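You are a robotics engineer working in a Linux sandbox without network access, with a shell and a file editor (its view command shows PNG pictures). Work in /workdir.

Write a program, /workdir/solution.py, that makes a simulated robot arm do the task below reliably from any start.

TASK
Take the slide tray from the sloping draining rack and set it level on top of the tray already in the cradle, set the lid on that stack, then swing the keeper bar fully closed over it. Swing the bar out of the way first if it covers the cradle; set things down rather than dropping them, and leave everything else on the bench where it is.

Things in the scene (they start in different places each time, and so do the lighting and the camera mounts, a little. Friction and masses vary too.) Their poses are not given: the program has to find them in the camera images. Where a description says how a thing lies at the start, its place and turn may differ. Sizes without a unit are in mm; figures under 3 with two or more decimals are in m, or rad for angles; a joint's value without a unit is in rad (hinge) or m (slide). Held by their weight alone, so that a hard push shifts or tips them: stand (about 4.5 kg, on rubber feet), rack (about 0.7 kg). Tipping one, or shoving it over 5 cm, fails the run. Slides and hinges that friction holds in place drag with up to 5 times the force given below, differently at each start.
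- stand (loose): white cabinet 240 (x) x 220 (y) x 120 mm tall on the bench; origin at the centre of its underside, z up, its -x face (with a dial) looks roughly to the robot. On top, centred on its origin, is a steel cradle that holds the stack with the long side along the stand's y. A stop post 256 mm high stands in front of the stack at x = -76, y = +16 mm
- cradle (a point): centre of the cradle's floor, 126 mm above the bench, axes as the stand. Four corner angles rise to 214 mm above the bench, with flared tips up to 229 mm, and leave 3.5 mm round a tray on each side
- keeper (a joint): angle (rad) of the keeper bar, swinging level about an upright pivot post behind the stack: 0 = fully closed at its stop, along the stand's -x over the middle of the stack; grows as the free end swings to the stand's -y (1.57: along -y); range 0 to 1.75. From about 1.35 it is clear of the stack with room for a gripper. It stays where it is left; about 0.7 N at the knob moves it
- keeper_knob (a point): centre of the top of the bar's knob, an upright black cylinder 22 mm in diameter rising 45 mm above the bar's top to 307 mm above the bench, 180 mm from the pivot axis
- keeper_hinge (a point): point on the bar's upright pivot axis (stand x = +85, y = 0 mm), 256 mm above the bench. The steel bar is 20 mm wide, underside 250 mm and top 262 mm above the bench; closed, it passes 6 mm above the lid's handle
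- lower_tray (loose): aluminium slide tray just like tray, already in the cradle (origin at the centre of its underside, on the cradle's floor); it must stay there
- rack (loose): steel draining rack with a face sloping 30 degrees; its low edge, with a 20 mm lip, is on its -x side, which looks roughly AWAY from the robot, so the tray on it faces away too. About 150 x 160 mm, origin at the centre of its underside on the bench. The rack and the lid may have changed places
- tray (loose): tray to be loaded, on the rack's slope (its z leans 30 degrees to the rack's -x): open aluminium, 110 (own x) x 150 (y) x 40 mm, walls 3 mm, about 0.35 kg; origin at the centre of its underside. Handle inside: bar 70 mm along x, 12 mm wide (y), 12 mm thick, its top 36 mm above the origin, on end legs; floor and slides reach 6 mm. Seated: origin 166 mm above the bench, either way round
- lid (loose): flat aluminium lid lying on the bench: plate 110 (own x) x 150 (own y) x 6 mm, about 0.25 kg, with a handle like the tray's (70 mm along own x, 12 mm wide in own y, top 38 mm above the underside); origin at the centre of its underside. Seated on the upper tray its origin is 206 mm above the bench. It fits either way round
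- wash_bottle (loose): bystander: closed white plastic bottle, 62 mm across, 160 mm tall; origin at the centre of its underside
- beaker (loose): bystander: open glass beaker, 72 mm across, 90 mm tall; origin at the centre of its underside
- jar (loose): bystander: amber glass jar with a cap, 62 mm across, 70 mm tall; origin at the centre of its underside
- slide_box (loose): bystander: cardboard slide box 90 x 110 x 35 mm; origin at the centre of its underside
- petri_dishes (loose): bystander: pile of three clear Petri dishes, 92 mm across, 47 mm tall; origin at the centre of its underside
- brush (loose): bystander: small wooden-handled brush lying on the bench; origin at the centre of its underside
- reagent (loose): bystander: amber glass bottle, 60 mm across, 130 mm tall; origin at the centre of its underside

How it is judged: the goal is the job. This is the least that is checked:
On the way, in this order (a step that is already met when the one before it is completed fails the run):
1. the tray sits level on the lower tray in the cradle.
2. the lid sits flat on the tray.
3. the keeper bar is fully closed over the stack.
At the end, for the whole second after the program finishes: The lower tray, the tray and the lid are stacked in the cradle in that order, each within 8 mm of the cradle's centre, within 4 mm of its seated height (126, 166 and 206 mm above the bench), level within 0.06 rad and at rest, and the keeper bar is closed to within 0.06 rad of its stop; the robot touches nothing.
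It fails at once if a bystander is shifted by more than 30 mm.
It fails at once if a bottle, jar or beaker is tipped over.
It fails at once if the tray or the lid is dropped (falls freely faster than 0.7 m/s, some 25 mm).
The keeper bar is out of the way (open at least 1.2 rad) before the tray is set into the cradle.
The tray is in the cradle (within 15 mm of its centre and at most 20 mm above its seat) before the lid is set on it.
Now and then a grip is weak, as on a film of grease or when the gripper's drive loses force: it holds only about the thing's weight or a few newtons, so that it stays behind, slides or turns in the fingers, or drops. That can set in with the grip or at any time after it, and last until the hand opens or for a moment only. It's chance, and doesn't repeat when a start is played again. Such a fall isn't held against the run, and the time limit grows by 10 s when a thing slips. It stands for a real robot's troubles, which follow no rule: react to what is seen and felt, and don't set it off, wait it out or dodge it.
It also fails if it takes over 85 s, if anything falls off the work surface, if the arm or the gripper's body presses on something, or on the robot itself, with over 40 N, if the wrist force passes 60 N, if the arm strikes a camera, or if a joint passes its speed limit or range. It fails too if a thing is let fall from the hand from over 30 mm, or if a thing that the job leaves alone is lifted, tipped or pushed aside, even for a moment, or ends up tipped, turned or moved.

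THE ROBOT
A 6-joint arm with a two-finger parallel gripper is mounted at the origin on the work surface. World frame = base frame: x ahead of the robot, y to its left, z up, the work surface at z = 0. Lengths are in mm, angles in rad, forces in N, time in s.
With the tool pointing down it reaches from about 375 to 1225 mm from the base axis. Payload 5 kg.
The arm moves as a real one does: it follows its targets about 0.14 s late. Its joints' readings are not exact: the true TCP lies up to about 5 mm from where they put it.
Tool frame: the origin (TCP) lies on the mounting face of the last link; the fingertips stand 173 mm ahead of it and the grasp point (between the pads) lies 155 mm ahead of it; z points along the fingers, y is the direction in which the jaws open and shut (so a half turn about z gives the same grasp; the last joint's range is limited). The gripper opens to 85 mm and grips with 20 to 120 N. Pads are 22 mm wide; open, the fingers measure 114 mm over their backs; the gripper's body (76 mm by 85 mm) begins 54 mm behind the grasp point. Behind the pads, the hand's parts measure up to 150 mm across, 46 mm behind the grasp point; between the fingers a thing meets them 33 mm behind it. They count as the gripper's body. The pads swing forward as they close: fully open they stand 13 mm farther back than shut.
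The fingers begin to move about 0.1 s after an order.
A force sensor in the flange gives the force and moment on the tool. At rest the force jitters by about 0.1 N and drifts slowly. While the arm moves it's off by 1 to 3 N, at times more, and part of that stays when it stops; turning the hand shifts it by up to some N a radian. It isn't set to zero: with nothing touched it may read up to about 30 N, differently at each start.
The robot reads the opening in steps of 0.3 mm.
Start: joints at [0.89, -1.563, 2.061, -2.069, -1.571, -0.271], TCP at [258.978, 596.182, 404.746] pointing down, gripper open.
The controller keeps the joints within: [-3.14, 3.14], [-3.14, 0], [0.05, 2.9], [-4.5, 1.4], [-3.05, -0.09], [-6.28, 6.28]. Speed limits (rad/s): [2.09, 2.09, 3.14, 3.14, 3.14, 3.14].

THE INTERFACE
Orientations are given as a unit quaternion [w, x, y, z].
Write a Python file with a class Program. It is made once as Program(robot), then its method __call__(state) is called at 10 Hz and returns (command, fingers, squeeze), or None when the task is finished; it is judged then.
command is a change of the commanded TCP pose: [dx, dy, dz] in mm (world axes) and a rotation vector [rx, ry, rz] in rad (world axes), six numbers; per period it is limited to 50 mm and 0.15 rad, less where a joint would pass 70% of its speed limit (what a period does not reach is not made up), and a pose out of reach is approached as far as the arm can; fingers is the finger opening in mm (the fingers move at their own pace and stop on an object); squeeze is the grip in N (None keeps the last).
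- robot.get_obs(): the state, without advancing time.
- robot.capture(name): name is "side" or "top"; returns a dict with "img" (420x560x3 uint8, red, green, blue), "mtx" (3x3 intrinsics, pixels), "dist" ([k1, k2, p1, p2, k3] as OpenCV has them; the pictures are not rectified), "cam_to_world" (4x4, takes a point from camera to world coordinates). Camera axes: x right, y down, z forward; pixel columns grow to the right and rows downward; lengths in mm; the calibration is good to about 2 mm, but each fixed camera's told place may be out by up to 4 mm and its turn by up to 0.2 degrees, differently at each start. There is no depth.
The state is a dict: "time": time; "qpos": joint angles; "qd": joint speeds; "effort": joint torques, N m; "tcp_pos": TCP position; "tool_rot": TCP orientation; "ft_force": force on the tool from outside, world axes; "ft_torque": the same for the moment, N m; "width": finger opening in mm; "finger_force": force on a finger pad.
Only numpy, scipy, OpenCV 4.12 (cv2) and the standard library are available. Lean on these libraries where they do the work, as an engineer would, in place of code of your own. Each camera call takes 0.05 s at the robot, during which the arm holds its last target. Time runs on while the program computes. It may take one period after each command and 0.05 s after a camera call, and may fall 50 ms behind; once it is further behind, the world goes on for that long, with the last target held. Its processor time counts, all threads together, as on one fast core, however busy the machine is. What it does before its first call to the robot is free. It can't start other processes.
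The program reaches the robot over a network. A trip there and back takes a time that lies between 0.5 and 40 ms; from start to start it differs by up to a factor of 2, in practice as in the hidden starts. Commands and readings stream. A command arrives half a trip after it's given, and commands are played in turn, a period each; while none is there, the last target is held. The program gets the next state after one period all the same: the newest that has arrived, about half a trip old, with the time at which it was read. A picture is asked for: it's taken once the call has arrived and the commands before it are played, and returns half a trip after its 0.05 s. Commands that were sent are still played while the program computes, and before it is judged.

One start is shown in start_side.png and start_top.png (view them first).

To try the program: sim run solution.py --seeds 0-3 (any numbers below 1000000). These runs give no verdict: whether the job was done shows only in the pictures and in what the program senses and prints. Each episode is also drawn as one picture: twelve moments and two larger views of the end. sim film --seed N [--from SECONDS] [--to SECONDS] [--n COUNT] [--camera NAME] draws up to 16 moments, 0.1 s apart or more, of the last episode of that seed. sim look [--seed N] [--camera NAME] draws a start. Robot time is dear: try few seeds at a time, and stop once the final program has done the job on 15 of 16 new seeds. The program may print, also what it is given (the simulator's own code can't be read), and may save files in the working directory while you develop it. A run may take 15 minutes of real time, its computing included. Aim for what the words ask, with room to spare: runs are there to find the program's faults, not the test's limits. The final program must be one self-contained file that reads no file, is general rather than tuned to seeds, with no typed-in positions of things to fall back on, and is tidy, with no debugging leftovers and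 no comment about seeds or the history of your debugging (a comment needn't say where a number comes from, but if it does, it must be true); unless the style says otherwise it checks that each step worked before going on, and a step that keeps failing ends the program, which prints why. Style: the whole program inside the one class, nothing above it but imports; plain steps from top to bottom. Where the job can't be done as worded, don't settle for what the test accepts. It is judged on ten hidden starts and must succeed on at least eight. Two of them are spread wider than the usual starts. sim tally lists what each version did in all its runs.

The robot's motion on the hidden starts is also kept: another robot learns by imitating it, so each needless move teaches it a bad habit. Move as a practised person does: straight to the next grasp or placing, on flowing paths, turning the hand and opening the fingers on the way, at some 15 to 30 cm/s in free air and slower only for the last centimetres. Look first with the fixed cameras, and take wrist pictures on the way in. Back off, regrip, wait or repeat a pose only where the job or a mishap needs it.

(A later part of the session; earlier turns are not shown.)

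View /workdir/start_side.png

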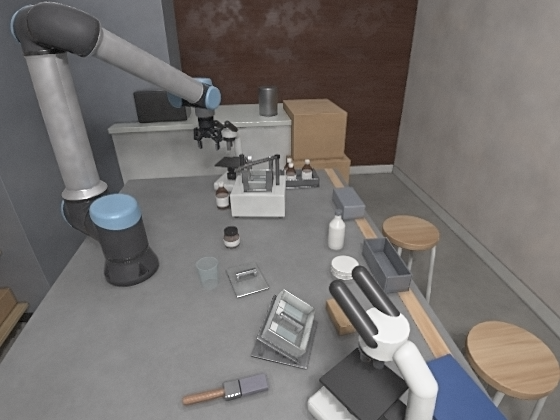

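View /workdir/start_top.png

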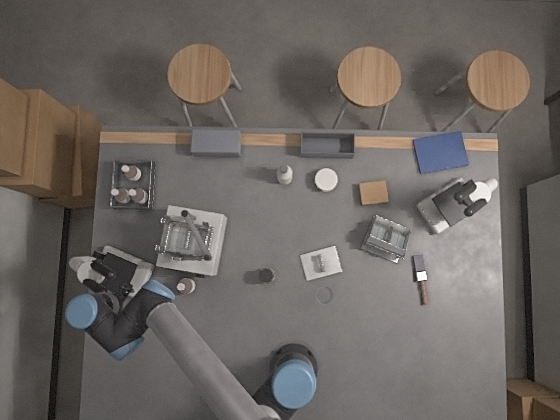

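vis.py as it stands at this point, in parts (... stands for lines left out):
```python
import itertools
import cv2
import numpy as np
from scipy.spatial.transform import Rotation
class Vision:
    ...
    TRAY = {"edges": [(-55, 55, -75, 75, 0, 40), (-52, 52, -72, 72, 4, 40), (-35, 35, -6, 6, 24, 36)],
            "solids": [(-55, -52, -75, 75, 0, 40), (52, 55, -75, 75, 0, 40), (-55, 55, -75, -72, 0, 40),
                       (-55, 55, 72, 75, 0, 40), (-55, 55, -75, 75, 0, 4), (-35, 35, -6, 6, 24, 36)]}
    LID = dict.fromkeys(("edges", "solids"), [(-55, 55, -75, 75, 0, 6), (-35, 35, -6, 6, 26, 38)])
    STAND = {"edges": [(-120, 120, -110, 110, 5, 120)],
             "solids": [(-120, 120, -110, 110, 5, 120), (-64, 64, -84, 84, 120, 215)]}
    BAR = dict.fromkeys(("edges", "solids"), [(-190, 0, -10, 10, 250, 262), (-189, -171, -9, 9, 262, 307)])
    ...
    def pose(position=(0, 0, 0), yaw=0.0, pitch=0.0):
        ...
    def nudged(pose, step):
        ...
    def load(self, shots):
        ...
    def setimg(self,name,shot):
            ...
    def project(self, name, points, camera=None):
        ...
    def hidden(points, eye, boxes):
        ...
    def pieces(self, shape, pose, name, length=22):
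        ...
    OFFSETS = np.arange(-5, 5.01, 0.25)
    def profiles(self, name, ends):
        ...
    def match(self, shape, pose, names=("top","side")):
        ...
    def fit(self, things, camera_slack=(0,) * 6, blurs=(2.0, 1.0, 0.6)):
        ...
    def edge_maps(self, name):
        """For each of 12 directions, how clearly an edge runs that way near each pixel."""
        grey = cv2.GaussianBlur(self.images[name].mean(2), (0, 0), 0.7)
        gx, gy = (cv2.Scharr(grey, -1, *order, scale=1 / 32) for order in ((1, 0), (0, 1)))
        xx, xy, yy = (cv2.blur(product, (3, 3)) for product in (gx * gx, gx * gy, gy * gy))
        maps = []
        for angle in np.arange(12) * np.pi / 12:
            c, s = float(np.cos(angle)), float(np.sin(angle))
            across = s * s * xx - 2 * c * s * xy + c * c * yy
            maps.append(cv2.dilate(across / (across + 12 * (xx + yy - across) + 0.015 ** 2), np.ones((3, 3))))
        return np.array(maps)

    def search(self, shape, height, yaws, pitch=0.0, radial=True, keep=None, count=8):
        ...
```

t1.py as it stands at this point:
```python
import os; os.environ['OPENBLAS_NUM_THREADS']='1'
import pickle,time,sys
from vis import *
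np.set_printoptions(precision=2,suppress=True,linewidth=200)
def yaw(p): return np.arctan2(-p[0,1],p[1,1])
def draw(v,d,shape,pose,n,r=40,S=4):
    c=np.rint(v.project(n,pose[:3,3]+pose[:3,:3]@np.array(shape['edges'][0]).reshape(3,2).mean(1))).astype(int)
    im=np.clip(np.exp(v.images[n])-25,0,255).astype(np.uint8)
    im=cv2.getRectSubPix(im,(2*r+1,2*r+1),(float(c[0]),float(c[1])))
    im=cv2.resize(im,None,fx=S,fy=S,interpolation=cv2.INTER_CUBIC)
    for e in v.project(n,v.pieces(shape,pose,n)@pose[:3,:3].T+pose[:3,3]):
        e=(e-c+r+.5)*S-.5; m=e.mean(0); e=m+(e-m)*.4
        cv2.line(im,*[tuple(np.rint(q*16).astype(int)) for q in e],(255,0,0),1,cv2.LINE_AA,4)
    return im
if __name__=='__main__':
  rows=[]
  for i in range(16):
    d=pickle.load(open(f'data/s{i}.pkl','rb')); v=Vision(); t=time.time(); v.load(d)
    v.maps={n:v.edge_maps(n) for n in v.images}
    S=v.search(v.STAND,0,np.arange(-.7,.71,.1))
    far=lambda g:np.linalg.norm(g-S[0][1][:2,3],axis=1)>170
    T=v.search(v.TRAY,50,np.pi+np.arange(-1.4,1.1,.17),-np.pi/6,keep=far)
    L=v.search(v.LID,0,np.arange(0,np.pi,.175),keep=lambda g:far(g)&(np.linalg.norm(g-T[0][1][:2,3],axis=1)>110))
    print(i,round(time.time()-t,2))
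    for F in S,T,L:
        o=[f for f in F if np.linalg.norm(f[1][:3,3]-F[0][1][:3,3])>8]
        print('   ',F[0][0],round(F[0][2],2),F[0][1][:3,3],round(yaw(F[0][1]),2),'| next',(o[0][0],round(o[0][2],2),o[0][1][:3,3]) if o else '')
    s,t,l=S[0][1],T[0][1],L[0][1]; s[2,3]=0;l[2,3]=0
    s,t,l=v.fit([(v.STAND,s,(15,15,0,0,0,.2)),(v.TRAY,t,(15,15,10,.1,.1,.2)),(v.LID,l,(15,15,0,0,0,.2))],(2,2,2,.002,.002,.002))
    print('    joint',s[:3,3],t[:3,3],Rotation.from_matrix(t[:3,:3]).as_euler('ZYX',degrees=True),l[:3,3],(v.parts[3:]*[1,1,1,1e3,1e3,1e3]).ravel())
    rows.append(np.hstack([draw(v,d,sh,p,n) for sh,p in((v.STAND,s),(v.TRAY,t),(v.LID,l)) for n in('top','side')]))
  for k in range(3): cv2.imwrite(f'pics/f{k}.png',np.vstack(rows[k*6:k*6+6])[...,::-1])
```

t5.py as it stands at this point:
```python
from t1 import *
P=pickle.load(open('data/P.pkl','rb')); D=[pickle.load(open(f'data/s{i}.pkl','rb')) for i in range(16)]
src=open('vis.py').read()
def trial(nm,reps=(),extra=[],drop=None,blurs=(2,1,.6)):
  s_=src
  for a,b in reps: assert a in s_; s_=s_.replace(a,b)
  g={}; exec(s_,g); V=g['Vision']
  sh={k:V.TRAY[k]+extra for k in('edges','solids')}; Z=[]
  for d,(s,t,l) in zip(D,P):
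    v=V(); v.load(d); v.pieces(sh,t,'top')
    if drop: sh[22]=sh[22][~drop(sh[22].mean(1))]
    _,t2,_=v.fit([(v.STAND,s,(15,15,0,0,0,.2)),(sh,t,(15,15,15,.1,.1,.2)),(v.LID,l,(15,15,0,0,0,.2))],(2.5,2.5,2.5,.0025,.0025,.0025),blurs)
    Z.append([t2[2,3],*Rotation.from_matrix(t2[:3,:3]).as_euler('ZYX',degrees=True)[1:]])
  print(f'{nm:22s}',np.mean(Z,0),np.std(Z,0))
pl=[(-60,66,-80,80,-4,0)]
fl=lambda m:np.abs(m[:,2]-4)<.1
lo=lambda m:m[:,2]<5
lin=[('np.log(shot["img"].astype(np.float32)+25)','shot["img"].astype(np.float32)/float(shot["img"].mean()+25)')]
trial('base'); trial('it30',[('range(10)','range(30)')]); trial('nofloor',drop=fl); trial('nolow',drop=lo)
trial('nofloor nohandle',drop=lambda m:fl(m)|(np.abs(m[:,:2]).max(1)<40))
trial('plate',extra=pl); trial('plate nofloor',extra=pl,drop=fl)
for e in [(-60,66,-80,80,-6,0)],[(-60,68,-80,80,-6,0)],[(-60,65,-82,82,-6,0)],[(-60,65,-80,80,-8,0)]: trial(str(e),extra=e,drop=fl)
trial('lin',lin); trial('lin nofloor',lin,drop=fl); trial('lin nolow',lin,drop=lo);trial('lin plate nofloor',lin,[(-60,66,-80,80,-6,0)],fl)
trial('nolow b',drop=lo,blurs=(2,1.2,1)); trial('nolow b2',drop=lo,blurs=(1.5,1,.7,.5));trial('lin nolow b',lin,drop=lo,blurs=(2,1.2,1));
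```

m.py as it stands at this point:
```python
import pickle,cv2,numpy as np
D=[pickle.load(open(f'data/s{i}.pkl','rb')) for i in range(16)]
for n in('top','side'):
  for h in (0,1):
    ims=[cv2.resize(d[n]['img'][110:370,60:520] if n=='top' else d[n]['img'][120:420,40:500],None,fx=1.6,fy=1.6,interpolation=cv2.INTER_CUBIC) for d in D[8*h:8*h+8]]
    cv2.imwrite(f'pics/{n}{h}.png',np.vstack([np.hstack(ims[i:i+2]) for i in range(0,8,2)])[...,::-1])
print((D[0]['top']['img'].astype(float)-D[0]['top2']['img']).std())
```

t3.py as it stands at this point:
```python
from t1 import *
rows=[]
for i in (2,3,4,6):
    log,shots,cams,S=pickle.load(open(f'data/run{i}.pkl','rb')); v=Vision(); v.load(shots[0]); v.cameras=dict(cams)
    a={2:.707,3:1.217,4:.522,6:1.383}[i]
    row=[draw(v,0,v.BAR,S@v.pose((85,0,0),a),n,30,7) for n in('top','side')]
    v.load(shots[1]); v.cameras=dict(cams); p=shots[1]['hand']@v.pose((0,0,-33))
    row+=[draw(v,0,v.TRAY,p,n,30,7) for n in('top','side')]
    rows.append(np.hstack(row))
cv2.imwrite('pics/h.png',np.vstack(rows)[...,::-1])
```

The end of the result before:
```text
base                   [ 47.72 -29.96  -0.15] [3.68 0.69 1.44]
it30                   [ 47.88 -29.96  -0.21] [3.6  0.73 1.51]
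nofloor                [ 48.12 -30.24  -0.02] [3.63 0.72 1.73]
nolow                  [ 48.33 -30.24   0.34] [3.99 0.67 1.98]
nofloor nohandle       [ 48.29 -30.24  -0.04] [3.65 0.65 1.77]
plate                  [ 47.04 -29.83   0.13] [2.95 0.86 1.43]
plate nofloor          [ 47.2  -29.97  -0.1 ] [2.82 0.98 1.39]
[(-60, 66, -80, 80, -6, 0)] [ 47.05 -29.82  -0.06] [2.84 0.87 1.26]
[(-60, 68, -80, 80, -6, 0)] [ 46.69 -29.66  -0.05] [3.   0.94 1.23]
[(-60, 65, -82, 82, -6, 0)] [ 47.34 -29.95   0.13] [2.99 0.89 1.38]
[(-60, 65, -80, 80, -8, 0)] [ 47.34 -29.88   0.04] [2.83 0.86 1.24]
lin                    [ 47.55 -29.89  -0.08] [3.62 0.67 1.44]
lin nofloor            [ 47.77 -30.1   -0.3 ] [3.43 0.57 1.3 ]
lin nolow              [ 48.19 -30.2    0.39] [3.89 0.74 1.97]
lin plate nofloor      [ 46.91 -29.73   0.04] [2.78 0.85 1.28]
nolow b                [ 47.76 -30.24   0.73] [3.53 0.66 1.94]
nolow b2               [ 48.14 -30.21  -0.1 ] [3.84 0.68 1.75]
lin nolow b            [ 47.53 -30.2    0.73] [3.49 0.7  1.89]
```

```bash
cd /workdir; cat > solution.py <<'E'
import itertools

import cv2
import numpy as np
from scipy.spatial.distance import cdist
from scipy.spatial.transform import Rotation


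class Program:
    """Stacks the tray and the lid in the cradle and closes the keeper bar over them.

    Things are found by fitting box models to the edges in both cameras; they are seated by feel.
    Poses are 4x4 matrices in mm. The hand's pose has its origin at the grasp point, z pointing
    back to the wrist and y across the jaws. Each step is a generator of one command per period.
    """

    # Boxes are (x0, x1, y0, y1, z0, z1): "edges" are matched to the pictures, "solids" hide edges.
    TRAY = {"name": "tray", "seat": 166,
            "edges": [(-55, 55, -75, 75, 0, 40), (-52, 52, -72, 72, 4, 40), (-35, 35, -6, 6, 24, 36)],
            "solids": [(-55, -52, -75, 75, 0, 40), (52, 55, -75, 75, 0, 40), (-55, 55, -75, -72, 0, 40),
                       (-55, 55, 72, 75, 0, 40), (-55, 55, -75, 75, 0, 4), (-35, 35, -6, 6, 24, 36)]}
    RACK_FACE = [(-60, 66, -80, 80, -6, 0)]
    RACKED_TRAY = {"name": "tray", "edges": TRAY["edges"] + RACK_FACE, "solids": TRAY["solids"] + RACK_FACE}
    LID = {"name": "lid", "seat": 206, "edges": [(-55, 55, -75, 75, 0, 6), (-35, 35, -6, 6, 26, 38)]}
    STAND = {"name": "stand", "edges": [(-120, 120, -110, 110, 5, 120)],
             "solids": [(-120, 120, -110, 110, 5, 120), (-64, 64, -84, 84, 120, 215)]}
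    BAR = {"name": "keeper bar", "edges": [(-190, 0, -10, 10, 250, 262), (-189, -171, -9, 9, 262, 307)]}

    RACK_PITCH = -np.pi / 6
    RACK_HEIGHT = 50        # of the tray's origin as it rests against the rack's lip
    GRIP_HEIGHT = 34        # of the grasp point above the underside of the tray or the lid
    KNOB_HEIGHT = 292       # of the grasp point when the fingers are round the knob
    TRAVEL_HEIGHT = 368     # of the grasp point, for a carried thing to pass over the knob
    HOVER_HEIGHT = 262      # of a carried thing's underside for the last look, above the cradle's tips
    OPENING = 46
    SQUEEZE = 40
    TRIES = 4
    GOOD_MATCH = 0.55
    OFFSETS = np.arange(-5, 5.01, 0.25)     # pixels across an edge at which it is looked for

    def __init__(self, robot):
        self.robot = robot
        self.fingers, self.squeeze = self.OPENING, self.SQUEEZE
        self.cameras, self.lenses, self.unwarp, self.images, self.directions = {}, {}, {}, {}, {}
        self.outlines = {}
        self.state = self.target = self.arm = self.stand = self.knob = self.racked = None
        self.steps = self.job()

    def __call__(self, state):
        self.state = state
        try:
            return next(self.steps, None)
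        except RuntimeError as reason:
            print(f"Stopped: {reason}.")
            return None

    # ---------------------------------------------------------------- the job

    def job(self):
        self.target = self.hand()
        tray, lid = self.survey()
        angle = self.bar_angle()

        open_angle, lid_lean = self.plan_clearance(angle, tray, lid)
        if open_angle != angle:
            yield from self.open_bar(angle, open_angle)
        self.knob = self.knob_grip(open_angle)[:2, 3]

        yield from self.stack(self.TRAY, tray, lean=0.0)
        yield from self.stack(self.LID, lid, lid_lean)
        yield from self.close_bar(open_angle)
        print("Done: tray and lid are stacked and the keeper bar is closed.")

    def survey(self):
        """Finds the stand, the tray and the lid, and trims the cameras' poses until they agree."""
        self.look()
        places = self.places()
        stand = self.best(self.STAND, self.search(self.STAND, places, 0, np.arange(-0.8, 0.91, 0.1)))
        places = places[np.linalg.norm(places - stand[:2, 3], axis=1) > 180]
        tray = self.best(self.RACKED_TRAY, self.search(self.RACKED_TRAY, places, self.RACK_HEIGHT,
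                                                       np.pi + np.arange(-1.5, 1.1, 0.17), self.RACK_PITCH))
        places = places[np.linalg.norm(places - tray[:2, 3], axis=1) > 115]
        lid = self.best(self.LID, self.search(self.LID, places, 0, np.arange(0, np.pi, 0.175)))

        stand[2, 3], tray[2, 3], lid[2, 3] = 0, self.RACK_HEIGHT, 0
        on_bench = (15, 15, 0, 0, 0, 0.2)
        self.stand, self.racked, lid = self.fit(
            [(self.STAND, stand, on_bench), (self.RACKED_TRAY, tray, on_bench), (self.LID, lid, on_bench)],
            camera_slack=(2.5, 2.5, 2.5, 0.0025, 0.0025, 0.0025))
        return self.racked, lid

    def plan_clearance(self, angle, tray, lid):
        """How far to open the bar, and to lean the hand at the lid, so that the wrist misses the knob."""
        def cost(choice):
            open_angle, lean = choice
            bar = self.apply(self.bar(open_angle), [(-x, 0, 256) for x in range(0, 181, 30)] + [(-180, 0, 300)])
            arm = np.vstack([self.arm_spheres(self.handle_grip(tray, 0.0)),
                             self.arm_spheres(self.handle_grip(lid, lean))])
            gap = (cdist(bar, arm[:, :3]) - arm[:, 3]).min() - 11
            swing = 0 if open_angle == angle else 3 + 10 * abs(open_angle - 1.55)
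            return max(30 - gap, 0) + 25 * abs(lean) + swing

        angles = [1.45, 1.55, 1.68] + ([angle] if angle > 1.42 else [])
        return min(itertools.product(angles, np.arange(-4, 5) / 10), key=cost)

    def open_bar(self, angle, open_angle):
        for _ in range(self.TRIES):
            yield from self.swing(angle, open_angle)
            yield from self.release()
            self.look()
            angle = self.bar_angle()
            if abs(angle - open_angle) > 0.08:
                yield from self.step_aside(self.stand[:2, 3])
                angle = self.bar_angle()
            if abs(angle - open_angle) <= 0.08:
                return
        raise RuntimeError(f"the keeper bar does not open; it stands at {angle:.2f} rad")

    def stack(self, thing, pose, lean):
        """Brings the tray or the lid to its seat, finding it again if it slips from the fingers."""
        for _ in range(self.TRIES):
            seated = ((yield from self.pick(pose, lean))
                      and (yield from self.carry(thing, pose)))
            yield from self.release()
            if seated:
                return
            print(f"The {thing['name']} is not in the fingers; looking for it.")
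            pose = yield from self.find_again(thing, pose)
            if self.is_seated(thing, pose):
                return
        raise RuntimeError(f"the {thing['name']} keeps slipping from the fingers")

    def close_bar(self, angle):
        for _ in range(self.TRIES):
            yield from self.swing(angle, 0.05)
            stopped = yield from self.press_to_stop(0.05)
            yield from self.release()
            yield from self.move([(self.at_height(self.target, self.TRAVEL_HEIGHT), 200)])
            self.look()
            angle = self.bar_angle()
            if stopped and angle < 0.08:
                return
            yield from self.step_aside(self.stand[:2, 3])
            angle = self.bar_angle()
            if angle < 0.025:
                return
        raise RuntimeError(f"the keeper bar does not close; it stands at {angle:.2f} rad")

    # ---------------------------------------------------------------- the keeper bar

    def swing(self, start, end):
        """Leads the knob round between the pads; a little play keeps side loads off the stand."""
        grip = self.least_turn(self.knob_grip(start))
        clear = self.TRAVEL_HEIGHT - 15
        yield from self.move(self.rise(clear) + [(self.at_height(grip, clear), 280), (grip, 130)])
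        self.fingers = 24
        yield from self.hold(1)
        grip = np.linalg.inv(self.bar(start)) @ grip
        yield from self.move([(self.bar(angle) @ grip, 170) for angle in np.linspace(start, end, 16)[1:]])
        yield from self.hold(1)

    def press_to_stop(self, start):
        """Creeps on until the stop post is felt; says whether it was."""
        grip = np.linalg.inv(self.bar(start)) @ self.target
        rest = self.state["ft_force"]
        for angle in np.arange(start - 0.007, -0.08, -0.007):
            yield self.command(self.bar(angle) @ grip)
            if (rest - self.state["ft_force"]) @ self.stand[:3, 1] > 7:
                return True
        return False

    # ---------------------------------------------------------------- the tray and the lid

    def pick(self, pose, lean):
        """Grips the handle; says whether it is between the pads."""
        grip = self.least_turn(self.handle_grip(pose, lean))
        above, near = grip @ self.pose((0, 0, 65)), grip @ self.pose((0, 0, 15))
        legs = []
        if np.linalg.norm((above - self.target)[:2, 3]) > 70:
            clear = self.TRAVEL_HEIGHT - 15
            over = self.at_height(above, max(above[2, 3], 230))
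            gate, over[:2, 3] = self.way_to_stand(above[:2, 3], self.target[:2, 3])
            legs = self.rise(clear) + [((*gate, clear), 280), (over, 280)]
        yield from self.move(legs + [(above, 240), (near, 150), (grip, 70)])

        for _ in range(self.TRIES):
            self.fingers, self.squeeze = 0, self.SQUEEZE
            yield from self.hold(5)
            if not self.holding() or self.state["finger_force"] > 0.7 * self.SQUEEZE:
                return self.holding()
            print("The grip feels weak; gripping again.")
            yield from self.release()
        raise RuntimeError("the gripper does not reach its force")

    def carry(self, thing, pose):
        """Takes the gripped thing to the cradle and seats it; False if it is lost on the way."""
        in_hand = np.linalg.inv(self.target) @ pose
        goal = self.at_height(self.stand, self.HOVER_HEIGHT)
        if goal[:3, 1] @ pose[:3, 1] < 0:
            goal = goal @ self.pose(yaw=np.pi)
        hover = goal @ np.linalg.inv(in_hand)

        legs = [(self.at_height(self.target, self.target[2, 3] + 30), 100)]
        if np.linalg.norm((pose - goal)[:2, 3]) > 50:
            gate, lifted = self.way_to_stand(self.target[:2, 3], hover[:2, 3])
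            legs += [(self.at_height(self.target, self.target[2, 3] + 70), 200),
                     ((*lifted, max(230, self.target[2, 3] + 80)), 250), ((*gate, self.TRAVEL_HEIGHT), 250),
                     (self.at_height(hover, self.TRAVEL_HEIGHT - 5), 250)]
        yield from self.move(legs + [(hover, 160)], loaded=True)

        for _ in range(self.TRIES):
            yield from self.hold(1)
            if not self.holding():
                return False
            in_hand = self.pose_in_hand(thing, in_hand)
            if (yield from self.set_down(thing, goal, in_hand)):
                return True
            if self.holding():
                print(f"The {thing['name']} does not go in; lifting it for another look.")
                yield from self.move([(self.at_height(self.target, hover[2, 3]), 100)], loaded=True)
        raise RuntimeError(f"the {thing['name']} jams in the cradle")

    def set_down(self, thing, goal, in_hand):
        """Lowers the thing, giving way to the corner angles; says whether it came to rest at its seat."""
        entry = self.at_height(goal, 236) @ np.linalg.inv(in_hand)
        yield from self.move([(entry, 100)], loaded=True, stop=False)
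        rest_force, rest_torque = self.state["ft_force"], self.state["ft_torque"]
        axes, start = self.stand[:3, :3], self.target[:2, 3].copy()

        for _ in range(80):
            if not self.holding() or np.linalg.norm(self.target[:2, 3] - start) > 15:
                return False
            hand = self.hand()
            underside = (hand @ in_hand)[:3, 3]
            force = self.state["ft_force"] - rest_force
            torque = self.state["ft_torque"] - rest_torque + np.cross(self.state["tcp_pos"] - underside, force)
            force, torque = force @ axes, torque @ axes
            gap = underside[2] - thing["seat"]
            lag = hand[2, 3] - self.target[2, 3]
            if gap < -14:
                return False

            step = np.zeros(3)
            step[:2] = np.clip(0.12 * (force[:2] - np.clip(force[:2], -2, 2)), -0.8, 0.8)
            if force[2] < 3.5:
                in_flares = underside[2] > 208
                step[2] = -1.0 if gap - lag < 5 else -2.5 if in_flares or gap - lag < 14 else -5.0
            elif gap < 5:
                if force[2] > 4 + 0.8 * np.linalg.norm(force[:2]):
                    self.fingers = self.OPENING
                    yield self.command(self.at_height(self.target, hand[2, 3] - 0.5))
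                    return True
                step[2] = -0.4
            else:
                # The moment tells which side rests on a corner angle.
                side = np.array([-torque[1], torque[0]]) / force[2] / (55, 75)
                step = np.r_[0.5 * step[:2] - 0.8 * np.clip(side, -1, 1), lag - 0.8]
            yield self.command(self.pose(axes @ step) @ self.target)
        return False

    def release(self):
        self.fingers = self.OPENING
        yield from self.hold(2)

    def holding(self):
        return 8 < self.state["width"] < 16

    def is_seated(self, thing, pose):
        offset = pose[:3, 3] - self.at_height(self.stand, thing["seat"])[:3, 3]
        return np.abs(offset).max() < 6 and pose[2, 2] > np.cos(0.06) and abs(pose[:3, 0] @ self.stand[:3, 1]) < 0.1

    def find_again(self, thing, pose):
        """Looks for a lost thing: first where it was picked up, then all round where it was lost."""
        lost_at = self.hand()[:3, 3]
        yield from self.hold(2)
        if np.linalg.norm(lost_at - pose[:3, 3]) < 110:
            self.look()
            shape = self.RACKED_TRAY if pose is self.racked else thing
            seen, = self.fit([(shape, pose, (6, 6, 0.5, 0.01, 0.01, 0.1))])
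            if self.match(shape, seen) > self.GOOD_MATCH + 0.1:
                if pose is self.racked:
                    self.racked = seen
                return seen

        yield from self.step_aside(lost_at[:2])
        places = self.places()
        places = places[np.linalg.norm(places - lost_at[:2], axis=1) < 220]
        on_stand = places[np.linalg.norm(places - self.stand[:2, 3], axis=1) < 90]
        by_rack = places[np.linalg.norm(places - self.racked[:2, 3], axis=1) < 130]
        half_turn = np.arange(0, np.pi, 0.175)
        found = self.search(thing, places, 0, half_turn)
        if len(by_rack):
            yaws = self.heading(self.racked) + np.arange(-0.5, 0.51, 0.17)
            for height, pitch in ((self.RACK_HEIGHT, self.RACK_PITCH), (60, -0.35), (25, -0.4)):
                found += self.search(thing, by_rack, height, yaws, pitch, count=4)
        if len(on_stand):
            found.append(self.at_height(self.stand, thing["seat"]))
            yaws = self.heading(self.stand) + np.arange(-0.5, 0.51, 0.17)
            for height, pitch in itertools.product((200, 220, 240), (-0.35, 0, 0.35)):
                found += self.search(thing, on_stand, height, yaws, pitch, count=2)
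        found += [self.fit([(thing, seen, (10, 10, 10, 0.2, 0.2, 0.2))])[0] for seen in found]
        seen = self.best(thing, found)
        if seen[2, 3] < 6 and seen[2, 2] > np.cos(0.1):
            seen = self.pose((*seen[:2, 3], 0), self.heading(seen))
        return seen

    # ---------------------------------------------------------------- moving

    def command(self, pose):
        shift = (pose - self.target)[:3] @ (0, 0, 155, 1)
        turn = Rotation.from_matrix(pose[:3, :3] @ self.target[:3, :3].T).as_rotvec()
        self.target = pose
        return np.r_[shift, turn], self.fingers, self.squeeze

    def hold(self, periods):
        for _ in range(periods):
            yield self.command(self.target)

    def move(self, legs, loaded=False, stop=True):
        """Flows through legs of (goal, speed). A goal that is only a point is passed while turning."""
        goals = [self.target] + [np.asarray(goal, float) for goal, _ in legs]
        points = np.array([goal[:3, 3] if goal.ndim == 2 else goal for goal in goals])
        spans = np.linalg.norm(np.diff(points, axis=0), axis=1) / [speed for _, speed in legs] + 1e-3
        posed = [i for i, goal in enumerate(goals) if goal.ndim == 2]
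        quats = Rotation.from_matrix([goals[i][:3, :3] for i in posed]).as_quat()
        for k, (i, j) in enumerate(itertools.pairwise(posed)):
            quats[k + 1] *= np.copysign(1, quats[k] @ quats[k + 1])
            turn = 2 * np.arccos(min(quats[k] @ quats[k + 1], 1))
            spans[i:j] *= max(1, turn / 1.2 / spans[i:j].sum())
        times = np.r_[0, np.cumsum(spans)]
        ticks = np.linspace(0, times[-1], int(np.ceil(times[-1] / 0.1)) + 1)
        tracks = [np.interp(ticks, times, axis) for axis in points.T]
        tracks += [np.interp(ticks, times[posed], axis) for axis in quats.T]
        window = np.array([1, 2, 2, 2, 1]) / 8
        rows = np.transpose([np.convolve(np.pad(track, 4, "edge"), window, "valid") for track in tracks])

        for row in rows[1:] if stop else rows[1:-1]:
            if loaded and not self.holding():
                return
            if loaded and self.state["finger_force"] < 0.7 * self.SQUEEZE:
                self.squeeze = 2 * self.SQUEEZE
            pose = self.pose(row[:3])
            pose[:3, :3] = Rotation.from_quat(row[3:]).as_matrix()
            yield self.command(pose)

    def rise(self, height):
        """The leg straight up that takes the hand out from between the stand's posts, if it is there."""
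        if np.linalg.norm((self.target - self.stand)[:2, 3]) > 230 or self.target[2, 3] >= height:
            return [(self.at_height(self.target, max(self.target[2, 3], height - 50)), 250)]
        return [(self.at_height(self.target, height), 220)]

    def way_to_stand(self, place, goal):
        """Where travel height is needed on the way from a place to the stand, and where to rise."""
        away = place - self.knob
        distance = np.linalg.norm(away)
        if distance < 140 and np.linalg.norm(place - self.stand[:2, 3]) > 180:
            outward = away / distance - self.stand[:2, 1]
            spots = place + np.arange(0, 250, 5)[:, None] * outward / np.linalg.norm(outward)
            place = spots[np.argmax(np.linalg.norm(spots - self.knob, axis=1) >= 140)]
        line = np.linspace(place, goal, 40)
        close = (cdist(line, [self.knob, self.stand[:2, 3]]) < (160, 230)).any(1)
        return line[np.argmax(close)], place

    def step_aside(self, place):
        """Takes the arm out of the top camera's view of a place, and looks."""
        bearing = np.arctan2(place[1], place[0])
        bearing += -0.6 if bearing > 0.1 else 0.85
        turned = bearing - np.arctan2(self.target[1, 3], self.target[0, 3])
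        aside = self.pose((520 * np.cos(bearing), 520 * np.sin(bearing), self.TRAVEL_HEIGHT),
                          self.heading(self.target) + turned)
        yield from self.move([(self.at_height(self.target, self.TRAVEL_HEIGHT), 250), (aside, 280)])
        self.look()

    # ---------------------------------------------------------------- geometry

    @staticmethod
    def pose(position=(0, 0, 0), yaw=0.0, pitch=0.0):
        pose = np.eye(4)
        pose[:3, :3] = Rotation.from_euler("ZY", [yaw, pitch]).as_matrix()
        pose[:3, 3] = position
        return pose

    @staticmethod
    def at_height(pose, height):
        pose = pose.copy()
        pose[2, 3] = height
        return pose

    @staticmethod
    def nudged(pose, step):
        """The pose after a shift and a turn about its origin, both in world axes."""
        pose = pose.copy()
        pose[:3, 3] += step[:3]
        pose[:3, :3] = cv2.Rodrigues(step[3:])[0] @ pose[:3, :3]
        return pose

    @staticmethod
    def apply(pose, points):
        return np.asarray(points) @ pose[:3, :3].T + pose[:3, 3]

    @staticmethod
    def heading(pose):
        return np.arctan2(-pose[0, 1], pose[1, 1])

    def hand(self):
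        pose = np.eye(4)
        pose[:3, :3] = Rotation.from_quat(np.roll(self.state["tool_rot"], -1)).as_matrix() * (1, -1, -1)
        pose[:3, 3] = self.state["tcp_pos"] - 155 * pose[:3, 2]
        return pose

    def least_turn(self, grip):
        """The grip or its twin half a turn round, whichever is nearer and within the last joint's range."""
        turn = (self.heading(grip) - self.heading(self.target) + np.pi) % (2 * np.pi) - np.pi
        choices = [(turn, grip), (turn - np.copysign(np.pi, turn), grip @ self.pose(yaw=np.pi))]
        return min(choices, key=lambda c: abs(c[0]) + 10 * max(abs(self.state["qpos"][5] - c[0]) - 3.8, 0))[1]

    def bar(self, angle):
        return self.stand @ self.pose((85, 0, 0), angle)

    def knob_grip(self, angle):
        return self.bar(angle) @ self.pose((-180, 0, self.KNOB_HEIGHT))

    def handle_grip(self, pose, lean):
        return pose @ self.pose((0, 0, self.GRIP_HEIGHT), pitch=lean)

    @staticmethod
    def arm_spheres(hand):
        """Spheres (x, y, z, radius) that cover the hand, the wrist and the forearm's lower end."""
        grasp, back = hand[:3, 3], hand[:3, 2]
        wrist = grasp + 272 * back
        bearing = np.arctan2(wrist[1], wrist[0]) - np.arcsin(174 / np.hypot(*wrist[:2]))
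        ahead, left = Rotation.from_euler("z", bearing).as_matrix().T[:2]
        inward = np.cross(back, left)
        middle = wrist + 120 * inward / np.linalg.norm(inward)
        forearm = middle - 174 * left
        links = [(grasp + 10 * back, grasp + 70 * back, 14), (grasp + 90 * back, wrist - 50 * back, 43),
                 (wrist - 50 * back, wrist + 20 * back, 52), (wrist, middle, 50), (middle + 15 * left, forearm, 55),
                 (forearm + 40 * left, forearm + 40 * left - 300 * ahead + (0, 0, 150), 55)]
        return np.vstack([np.c_[np.linspace(a, b, 7), np.full(7, radius)] for a, b, radius in links])

    # ---------------------------------------------------------------- seeing

    def look(self):
        """Takes both pictures, undistorted and in log brightness so that the lighting matters little."""
        for name in ("top", "side"):
            shot = self.robot.capture(name)
            if name not in self.cameras:
                self.cameras[name], self.lenses[name] = shot["cam_to_world"], shot["mtx"]
                self.unwarp[name] = cv2.initUndistortRectifyMap(shot["mtx"], shot["dist"], None, shot["mtx"],
                                                                shot["img"].shape[1::-1], cv2.CV_32FC1)
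            self.images[name] = cv2.remap(np.log(shot["img"].astype(np.float32) + 25), *self.unwarp[name],
                                          cv2.INTER_CUBIC, borderMode=cv2.BORDER_REPLICATE)
        self.directions = {}
        self.state = self.robot.get_obs()
        self.arm = self.arm_spheres(self.hand())

    def bar_angle(self):
        seen = self.best(self.BAR, [self.bar(angle) for angle in np.arange(0, 1.78, 0.03)], least=0.4)
        seen, = self.fit([(self.BAR, seen, (1, 1, 0, 0, 0, 0.1))], blurs=(1.0, 0.6))
        return self.heading(np.linalg.inv(self.stand) @ seen)

    def pose_in_hand(self, thing, in_hand):
        """Where the held thing is seen to be; it may have slid or turned between the pads."""
        hand = self.hand()
        kept, = self.fit([(thing, hand @ in_hand, (3, 3, 2, 0, 0, 0.01))], blurs=(1.5, 1.0, 0.6))
        starts = [hand @ self.pose((0, 0, -slide), pitch=pitch) @ in_hand
                  for slide in (0, 6, 12) for pitch in np.arange(-0.55, 0.56, 0.1)]
        starts.sort(key=lambda start: -self.match(thing, start))
        slipped = [self.fit([(thing, start, (6, 3, 5, 0.01, 0.1, 0.01))])[0] for start in starts[:3]]
        seen = max([kept] + slipped, key=lambda pose: self.match(thing, pose) + 0.06 * (pose is kept))
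        return np.linalg.inv(hand) @ seen

    @staticmethod
    def places():
        """A grid over the bench within the arm's working reach."""
        grid = np.mgrid[200:950:14, -750:750:14].reshape(2, -1).T
        return grid[np.abs(np.hypot(*grid.T) - 645) < 295]

    def search(self, shape, places, height, yaws, pitch=0.0, count=8):
        """Tries a shape at every place and yaw, and returns the most promising poses, refined."""
        points = np.c_[places, np.full(len(places), height)]
        scores = np.zeros((len(yaws), len(places)))
        tiles = (places // 300) @ (100, 1)
        for name, tile in itertools.product(self.images, np.unique(tiles)):
            maps, inside = self.direction_maps(name), tiles == tile
            centre = points[inside].mean(0)
            for k, yaw in enumerate(yaws):
                pose = self.pose(centre, yaw, pitch)
                pieces = self.pieces(shape, pose, name, length=40) @ pose[:3, :3].T
                along = np.diff(self.project(name, pieces + centre), axis=1)[:, 0]
                direction = np.rint(np.arctan2(along[:, 1], along[:, 0]) * 12 / np.pi).astype(int) % 12
                x, y = np.rint(self.project(name, points[inside, None] + pieces.mean(1))).astype(int).transpose(2, 0, 1)
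                scores[k, inside] += maps.take(np.ravel_multi_index((direction, y, x), maps.shape, "clip")).mean(1)
        found = []
        for _ in range(count):
            k, i = np.unravel_index(scores.argmax(), scores.shape)
            scores[max(k - 1, 0):k + 2, np.linalg.norm(places - places[i], axis=1) < 25] = 0
            found += self.fit([(shape, self.pose(points[i], yaws[k], pitch), (15, 15, 3, 0, 0, 0.2))])
        return found

    def best(self, shape, poses, least=GOOD_MATCH):
        scores = [self.match(shape, pose) for pose in poses]
        if max(scores) < least:
            raise RuntimeError(f"the {shape['name']} cannot be found in the pictures")
        return poses[np.argmax(scores)]

    def match(self, shape, pose):
        """From 0 to 1: how much of the shape's outline lies on clear edges in the pictures."""
        strength = np.vstack([self.edge_profiles(shape, pose, name, self.cameras[name])[2] for name in self.images])
        near = strength[:, np.abs(self.OFFSETS) <= 0.5].max(1)
        return np.sum(near ** 2 / (near ** 2 + 0.07 ** 2 + strength.mean(1) ** 2)) / max(len(near), 15)

    def fit(self, things, camera_slack=(0,) * 6, blurs=(2.0, 1.0, 0.6)):
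        """Pulls things, each (shape, pose, slack), onto the pictures' edges by reweighted least squares.

        A slack is how far a pose may be expected to be out: three shifts and three turns, in world axes.
        """
        slack = np.concatenate([thing[2] for thing in things] + [camera_slack] * len(self.images)).astype(float)
        steps = np.zeros(len(slack))
        for blur in blurs:
            slopes, strengths = [], []
            parts = (steps * slack).reshape(-1, 6)
            for (i, (shape, pose, _)), (j, name) in itertools.product(enumerate(things),
                                                                      enumerate(self.images, len(things))):
                pose, camera = self.nudged(pose, parts[i]), self.nudged(self.cameras[name], parts[j])
                middles, normals, strength = self.edge_profiles(shape, pose, name, camera)
                rays = (middles - camera[:3, 3]) @ camera[:3, :3]
                pull = np.c_[normals, -(normals * rays[:, :2]).sum(1) / rays[:, 2]] @ camera[:3, :3].T
                pull *= self.lenses[name][0, 0] / rays[:, 2:]
                slope = np.zeros((len(middles), len(parts), 6))
                slope[:, i] = np.c_[pull, np.cross(middles - pose[:3, 3], pull)]
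                slope[:, j] = -np.c_[pull, np.cross(middles - camera[:3, 3], pull)]
                slopes.append(slope.reshape(-1, len(slack)) * slack)
                strengths.append(strength)
            slope, power = np.vstack(slopes), np.vstack(strengths) ** 2
            power /= power.max(1, keepdims=True) + 0.07 ** 2
            start = slope @ steps
            for _ in range(10):
                votes = power * np.exp(-0.5 * ((self.OFFSETS - (slope @ steps - start)[:, None]) / blur) ** 2)
                total = votes.sum(1) + 1e-9
                weighted = slope.T * (total / (total + 0.6))
                steps = np.linalg.solve(weighted @ slope + np.eye(len(steps)),
                                        weighted @ (votes @ self.OFFSETS / total + start))
        parts = (steps * slack).reshape(-1, 6)
        for name, part in zip(self.images, parts[len(things):]):
            self.cameras[name] = self.nudged(self.cameras[name], part)
        return [self.nudged(thing[1], part) for thing, part in zip(things, parts)]

    def edge_profiles(self, shape, pose, name, camera):
        """For each piece of outline in view: its middle, its normal in the picture, the contrast across it."""
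        pieces = self.apply(pose, self.pieces(shape, pose, name))
        pieces = pieces[~self.behind_arm(pieces.mean(1), camera[:3, 3])]
        if not len(pieces):
            return np.zeros((0, 3)), np.zeros((0, 2)), np.zeros((0, len(self.OFFSETS)))
        ends = self.project(name, pieces, camera)
        along = ends[:, 1] - ends[:, 0]
        normals = along[:, ::-1] * (1, -1) / np.linalg.norm(along, axis=1, keepdims=True)
        spots = ends[:, None, 0] + np.linspace(0.1, 0.9, 5)[:, None] * along[:, None]
        across = np.arange(-5.5, 5.51, 0.25)
        grid = spots[:, :, None] + across[:, None] * normals[:, None, None]
        colour = cv2.remap(self.images[name], grid.reshape(-1, len(across), 2).astype(np.float32), None,
                           cv2.INTER_LINEAR, borderMode=cv2.BORDER_REPLICATE)
        colour = colour.reshape(len(pieces), 5, -1, 3).mean(1)
        return pieces.mean(1), normals, np.linalg.norm(colour[:, 4:] - colour[:, :-4], axis=2)

    def pieces(self, shape, pose, name, length=22):
        """End points, in the shape's own frame, of the short pieces of its edges that face a camera."""
        key = (*shape["edges"], length)
        if key not in self.outlines:
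            found = []
            for box in shape["edges"]:
                corners = np.array(list(itertools.product(box[0:2], box[2:4], box[4:6])), float)
                for a, b in itertools.combinations(corners, 2):
                    size = np.linalg.norm(b - a)
                    if np.count_nonzero(b - a) == 1 and size > 15:
                        found += itertools.pairwise(np.linspace(a, b, round(size / length) + 1))
            self.outlines[key] = np.array(found)
        pieces = self.outlines[key]
        eye = (self.cameras[name][:3, 3] - pose[:3, 3]) @ pose[:3, :3]
        along = pieces[:, 1] - pieces[:, 0]
        end_on = np.abs(along @ eye) > 0.93 * np.linalg.norm(along, axis=1) * np.linalg.norm(eye)
        return pieces[~end_on & ~self.behind_boxes(pieces.mean(1), eye, shape.get("solids", shape["edges"]))]

    @staticmethod
    def behind_boxes(points, eye, boxes):
        boxes = np.array(boxes, float)
        rays = (eye - points)[:, None] + 1e-9
        low = (boxes[:, 0::2] + 0.2 - points[:, None]) / rays
        high = (boxes[:, 1::2] - 0.2 - points[:, None]) / rays
        enter, leave = np.minimum(low, high).max(2), np.maximum(low, high).min(2)
        return ((enter < leave) & (leave > 0)).any(1)

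    def behind_arm(self, points, eye):
        rays, centres = points - eye, self.arm[:, :3] - eye
        ranges = np.linalg.norm(rays, axis=1, keepdims=True)
        along = rays @ centres.T / ranges
        return ((along < ranges) & ((centres ** 2).sum(1) - along ** 2 < self.arm[:, 3] ** 2)).any(1)

    def project(self, name, points, camera=None):
        camera = self.cameras[name] if camera is None else camera
        rays = (points - camera[:3, 3]) @ (camera[:3, :3] @ self.lenses[name].T)
        return rays[..., :2] / rays[..., 2:]

    def direction_maps(self, name):
        """For each of 12 directions, how clearly an edge runs that way near each pixel."""
        if name not in self.directions:
            grey = cv2.GaussianBlur(self.images[name].mean(2), (0, 0), 0.7)
            gx, gy = (cv2.Scharr(grey, -1, *order, scale=1 / 32) for order in ((1, 0), (0, 1)))
            xx, xy, yy = (cv2.blur(product, (3, 3)) for product in (gx * gx, gx * gy, gy * gy))
            maps = []
            for angle in np.arange(12) * np.pi / 12:
                cos, sin = float(np.cos(angle)), float(np.sin(angle))
                across = sin * sin * xx - 2 * cos * sin * xy + cos * cos * yy
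                maps.append(cv2.dilate(across / (across + 12 * (xx + yy - across) + 0.015 ** 2), np.ones((3, 3))))
            self.directions[name] = np.array(maps)
        return self.directions[name]
E
cat > hook.py <<'E'

import pickle
np.set_printoptions(precision=2,suppress=True,linewidth=200)
Base=Program
class Program(Base):
    def __init__(s,r):
        s.log=[]; s.shots=[]; s.tag=''; super().__init__(r)
    def save(s):
        pickle.dump((s.log,s.shots,s.cameras,s.stand),open(f'/workdir/data/r_{s.key}.pkl','wb'))
    def __call__(s,st):
        out=super().__call__(st)
        s.log.append(dict(s.state,tag=s.tag,target=s.target.copy(),hand=s.hand()))
        if out is None or np.linalg.norm(st['ft_force']-s.log[0]['ft_force'])>40: s.save()
        return out
    def look(s):
        r=s.robot; d={}
        class R:
            def capture(_,n): d[n]=r.capture(n); return d[n]
            def get_obs(_): return r.get_obs()
        s.robot=R(); super().look(); s.robot=r
        d.update(hand=s.hand(),tag=s.tag); s.shots.append(d)
        if len(s.shots)==1: s.key=int(abs(d['top']['cam_to_world'][0][3])*1000); print('KEY',s.key)
    def bar_angle(s):
        a=super().bar_angle(); print(f"{s.state['time']:.1f} bar {a:.3f} m {s.match(s.BAR,s.bar(a)):.2f}"); return a
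    def plan_clearance(s,a,t,l):
        r=super().plan_clearance(a,t,l); I=np.linalg.inv(s.stand)
        print('plan',np.array(r),'tray',(I@t)[:2,3],'lid',(I@l)[:2,3],np.array([s.match(s.STAND,s.stand),s.match(s.RACKED_TRAY,t),s.match(s.LID,l)])); return r
    def pose_in_hand(s,th,ih):
        r=super().pose_in_hand(th,ih); I=np.linalg.inv(s.stand)@s.hand(); s.shots[-1].update(ih=ih,th=th['name'])
        print(f"{s.state['time']:.1f} inhand",th['name'],(I@r-I@ih)[:3,3],Rotation.from_matrix((I@r)[:3,:3]@(I@ih)[:3,:3].T).as_rotvec(degrees=True),round(float(s.match(th,s.hand()@r)),2)); return r
    def set_down(s,th,g,ih):
        s.tag='set_down'; n=len(s.log); r=yield from super().set_down(th,g,ih)
        F=np.array([l['ft_force'] for l in s.log[n-1:]])
        print(f"{s.state['time']:.1f} set",r,(np.linalg.inv(s.stand)@s.hand()@ih)[:3,3]-(0,0,th['seat']),'F',np.linalg.norm(F-F[0],axis=1).max().round(1)); return r
    def find_again(s,th,p):
        s.tag='find'; r=yield from super().find_again(th,p); print(f"{s.state['time']:.1f} found",r[:3,3],r[:3,2],s.match(th,r),'was',p[:3,3]); return r
    def press_to_stop(s,a):
        s.tag='stop'; r=yield from super().press_to_stop(a); print('stop',r,(np.linalg.inv(s.stand)@s.hand())[1,3].round(1)); return r
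def _w(n):
    def f(s,*a,**k):
        s.tag=n; return (yield from getattr(Base,n)(s,*a,**k))
    setattr(Program,n,f)
for _n in('swing','pick','carry','release'): _w(_n)
E
cat > off.py <<'E'
import os; os.environ['OPENBLAS_NUM_THREADS']='1'
import pickle,time,sys
from solution import *
cv2.setNumThreads(1)
np.set_printoptions(precision=2,suppress=True,linewidth=200)
class R:
    def __init__(s,d): s.d=d
    def capture(s,n): return s.d[n]
    def get_obs(s):
        if 'st' in s.d: return s.d['st']
        h=s.d['hand']; return dict(tcp_pos=h[:3]@(0,0,155,1),tool_rot=np.roll(Rotation.from_matrix(h[:3,:3]*(1,-1,-1)).as_quat(),1))
def draw(v,shape,pose,n,r=30,S=6):
    c=np.rint(v.project(n,v.apply(pose,np.array(shape['edges'][0]).reshape(3,2).mean(1)))).astype(int)
    im=np.clip(np.exp(v.images[n])-25,0,255).astype(np.uint8)
    im=cv2.resize(cv2.getRectSubPix(im,(2*r+1,2*r+1),(float(c[0]),float(c[1]))),None,fx=S,fy=S,interpolation=cv2.INTER_CUBIC)
    P=v.apply(pose,v.pieces(shape,pose,n)); P=P[~v.behind_arm(P.mean(1),v.cameras[n][:3,3])]
    for e in v.project(n,P):
        e=(e-c+r+.5)*S-.5; m=e.mean(0); e=m+(e-m)*.4
        cv2.line(im,*[tuple(np.rint(q*16).astype(int)) for q in e],(255,0,0),1,cv2.LINE_AA,4)
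    return im
E
cat > t6.py <<'E'
from off import *
P=pickle.load(open('data/P.pkl','rb'))
for i in range(16):
    v=Program(R(pickle.load(open(f'data/s{i}.pkl','rb')))); t0=time.time(); t,l=v.survey(); t1=time.time(); a=v.bar_angle(); t2=time.time()
    print(i,[(p-q)[:2,3] for p,q in zip((v.stand,t,l),P[i])],round(a,2),np.array(v.plan_clearance(a,t,l)),np.array([t1-t0,t2-t1,time.time()-t2]))
for i in (0,2,3,4,5,6):
    log,shots,cams,S=pickle.load(open(f'data/run{i}.pkl','rb')); v=Program(R(shots[0])); v.look(); v.cameras=dict(cams); v.stand=S
    for k,sh,h in((1,v.TRAY,33),(2,v.TRAY,33),(4,v.LID,34),(5,v.LID,34)):
        v.robot=R(shots[k]); v.look(); ih=v.pose((0,0,-h)); t0=time.time(); r=v.pose_in_hand(sh,ih); I=np.linalg.inv(S)@v.hand()
        print(i,k,(I@r-I@ih)[:3,3],Rotation.from_matrix((I@r)[:3,:3]@(I@ih)[:3,:3].T).as_rotvec(degrees=True),round(time.time()-t0,2))
E
python3 t6.py
```

```text
0 [array([-0.69, -0.42]), array([-0.03, -0.33]), array([ 0.1 , -0.77])] 1.37 [1.55 0.  ] [1.14 0.05 0.01]
1 [array([-0.13, -4.2 ]), array([-0.88, -5.17]), array([-0.  , -4.27])] 0.92 [1.55 0.  ] [1.1  0.04 0.01]
2 [array([-0.05,  2.84]), array([2.77, 3.  ]), array([0.05, 1.53])] 0.71 [1.55 0.  ] [1.1  0.04 0.01]
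3 [array([0.15, 4.19]), array([-0.07, -3.93]), array([0.1 , 4.44])] 1.22 [1.55 0.  ] [1.12 0.04 0.01]
4 [array([1.01, 1.44]), array([ 1.39, -0.31]), array([ 1.31, -0.18])] 0.52 [1.55 0.  ] [1.13 0.04 0.01]
5 [array([0.01, 0.34]), array([1.53, 3.4 ]), array([ 0.14, -0.5 ])] 0.91 [1.55 0.  ] [1.08 0.04 0.01]
6 [array([-0.6 ,  5.14]), array([0.54, 5.  ]), array([0.67, 5.17])] 1.38 [1.45 0.  ] [1.09 0.04 0.01]
7 [array([0.25, 3.24]), array([1.6, 3.3]), array([0.22, 2.34])] 1.19 [1.55 0.  ] [1.15 0.05 0.01]
8 [array([0.53, 0.92]), array([-0.02,  0.58]), array([0.42, 1.73])] 0.9 [1.55 0.  ] [1.18 0.05 0.01]
9 [array([3.29, 0.54]), array([ 1.81, -0.11]), array([2.01, 0.64])] 1.22 [1.55 0.  ] [1.2  0.04 0.01]
10 [array([1.02, 4.02]), array([1.64, 3.14]), array([-0.07,  3.06])] 0.82 [1.55 0.  ] [1.18 0.05 0.01]
11 [array([1.4 , 3.01]), array([1.48, 0.58]), array([3.15, 2.9 ])] 1.14 [1.55 0.  ] [1.38 0.05 0.01]
12 [array([0.87, 0.44]), array([ 0.7 , -5.79]), array([ 0.09, -1.15])] 1.18 [1.45 0.4 ] [1.38 0.06 0.01]
13 [array([-0.87, -0.09]), array([ 2.56, -1.11]), array([-0.05, -0.56])] 1.03 [1.55 0.  ] [1.46 0.05 0.01]
14 [array([-0.28, -3.28]), array([ 0.23, -1.82]), array([-0.69, -2.  ])] 0.63 [1.68 0.  ] [1.36 0.05 0.01]
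15 [array([-0.95, -2.12]), array([ 0.53, -2.04]), array([-0.27, -1.48])] 0.72 [ 1.55 -0.4 ] [1.2  0.05 0.01]
0 1 [2.12 0.76 0.43] [ 0.    0.   -0.17] 0.06
0 2 [ 2.43 -1.76 -0.13] [ 0.   -0.   -0.05] 0.06
0 4 [ 1.78  0.19 -0.15] [-0.    0.    0.01] 0.04
0 5 [ 1.76  0.12 -0.44] [ 0.    0.   -0.03] 0.04
2 1 [ 0.48 -1.04 -1.15] [ 0.   -0.    0.03] 0.07
2 2 [ 9.17  1.79 -9.63] [ -1.   -16.32   0.  ] 0.07
2 4 [ 3.2   0.55 -0.74] [-0.    0.    0.07] 0.04
2 5 [ 3.28  0.47 -0.61] [-0.   -0.   -0.12] 0.04
3 1 [-2.04  0.57  1.32] [ 0.    0.   -0.15] 0.05
3 2 [-2.04  0.94  0.9 ] [ 0.  -0.  -0.2] 0.05
3 4 [ 0.38 -0.73 -1.53] [-0.   -0.    0.01] 0.04
3 5 [ 0.54 -1.28 -1.84] [0.   0.   0.01] 0.03
4 1 [-0.84 -1.07  1.74] [-0.    0.    0.08] 0.06
4 2 [-2.28 -0.11  1.39] [-0.    0.   -0.08] 0.07
4 4 [-0.5  -1.06 -1.65] [-0.   -0.   -0.02] 0.04
4 5 [-0.76 -1.2  -1.16] [-0.    0.   -0.16] 0.04
5 1 [-0.49 -1.02 -1.07] [-0.  -0.  -0.1] 0.05
5 2 [ 1.68 -1.85 -2.13] [-0.    0.   -0.03] 0.05
5 4 [ 0.31 -0.86  0.46] [ 0.   -0.   -0.03] 0.03
5 5 [ 0.36 -1.2  -0.24] [-0.   -0.   -0.01] 0.04
6 1 [-1.64 -0.34  0.62] [ 0.   -0.   -0.01] 0.06
6 2 [-2.28  1.04  0.82] [-0.    0.    0.11] 0.07
6 4 [0.77 0.94 0.91] [-0.    0.    0.03] 0.04
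6 5 [2.42 1.18 0.06] [ 0.    0.   -0.11] 0.04
```

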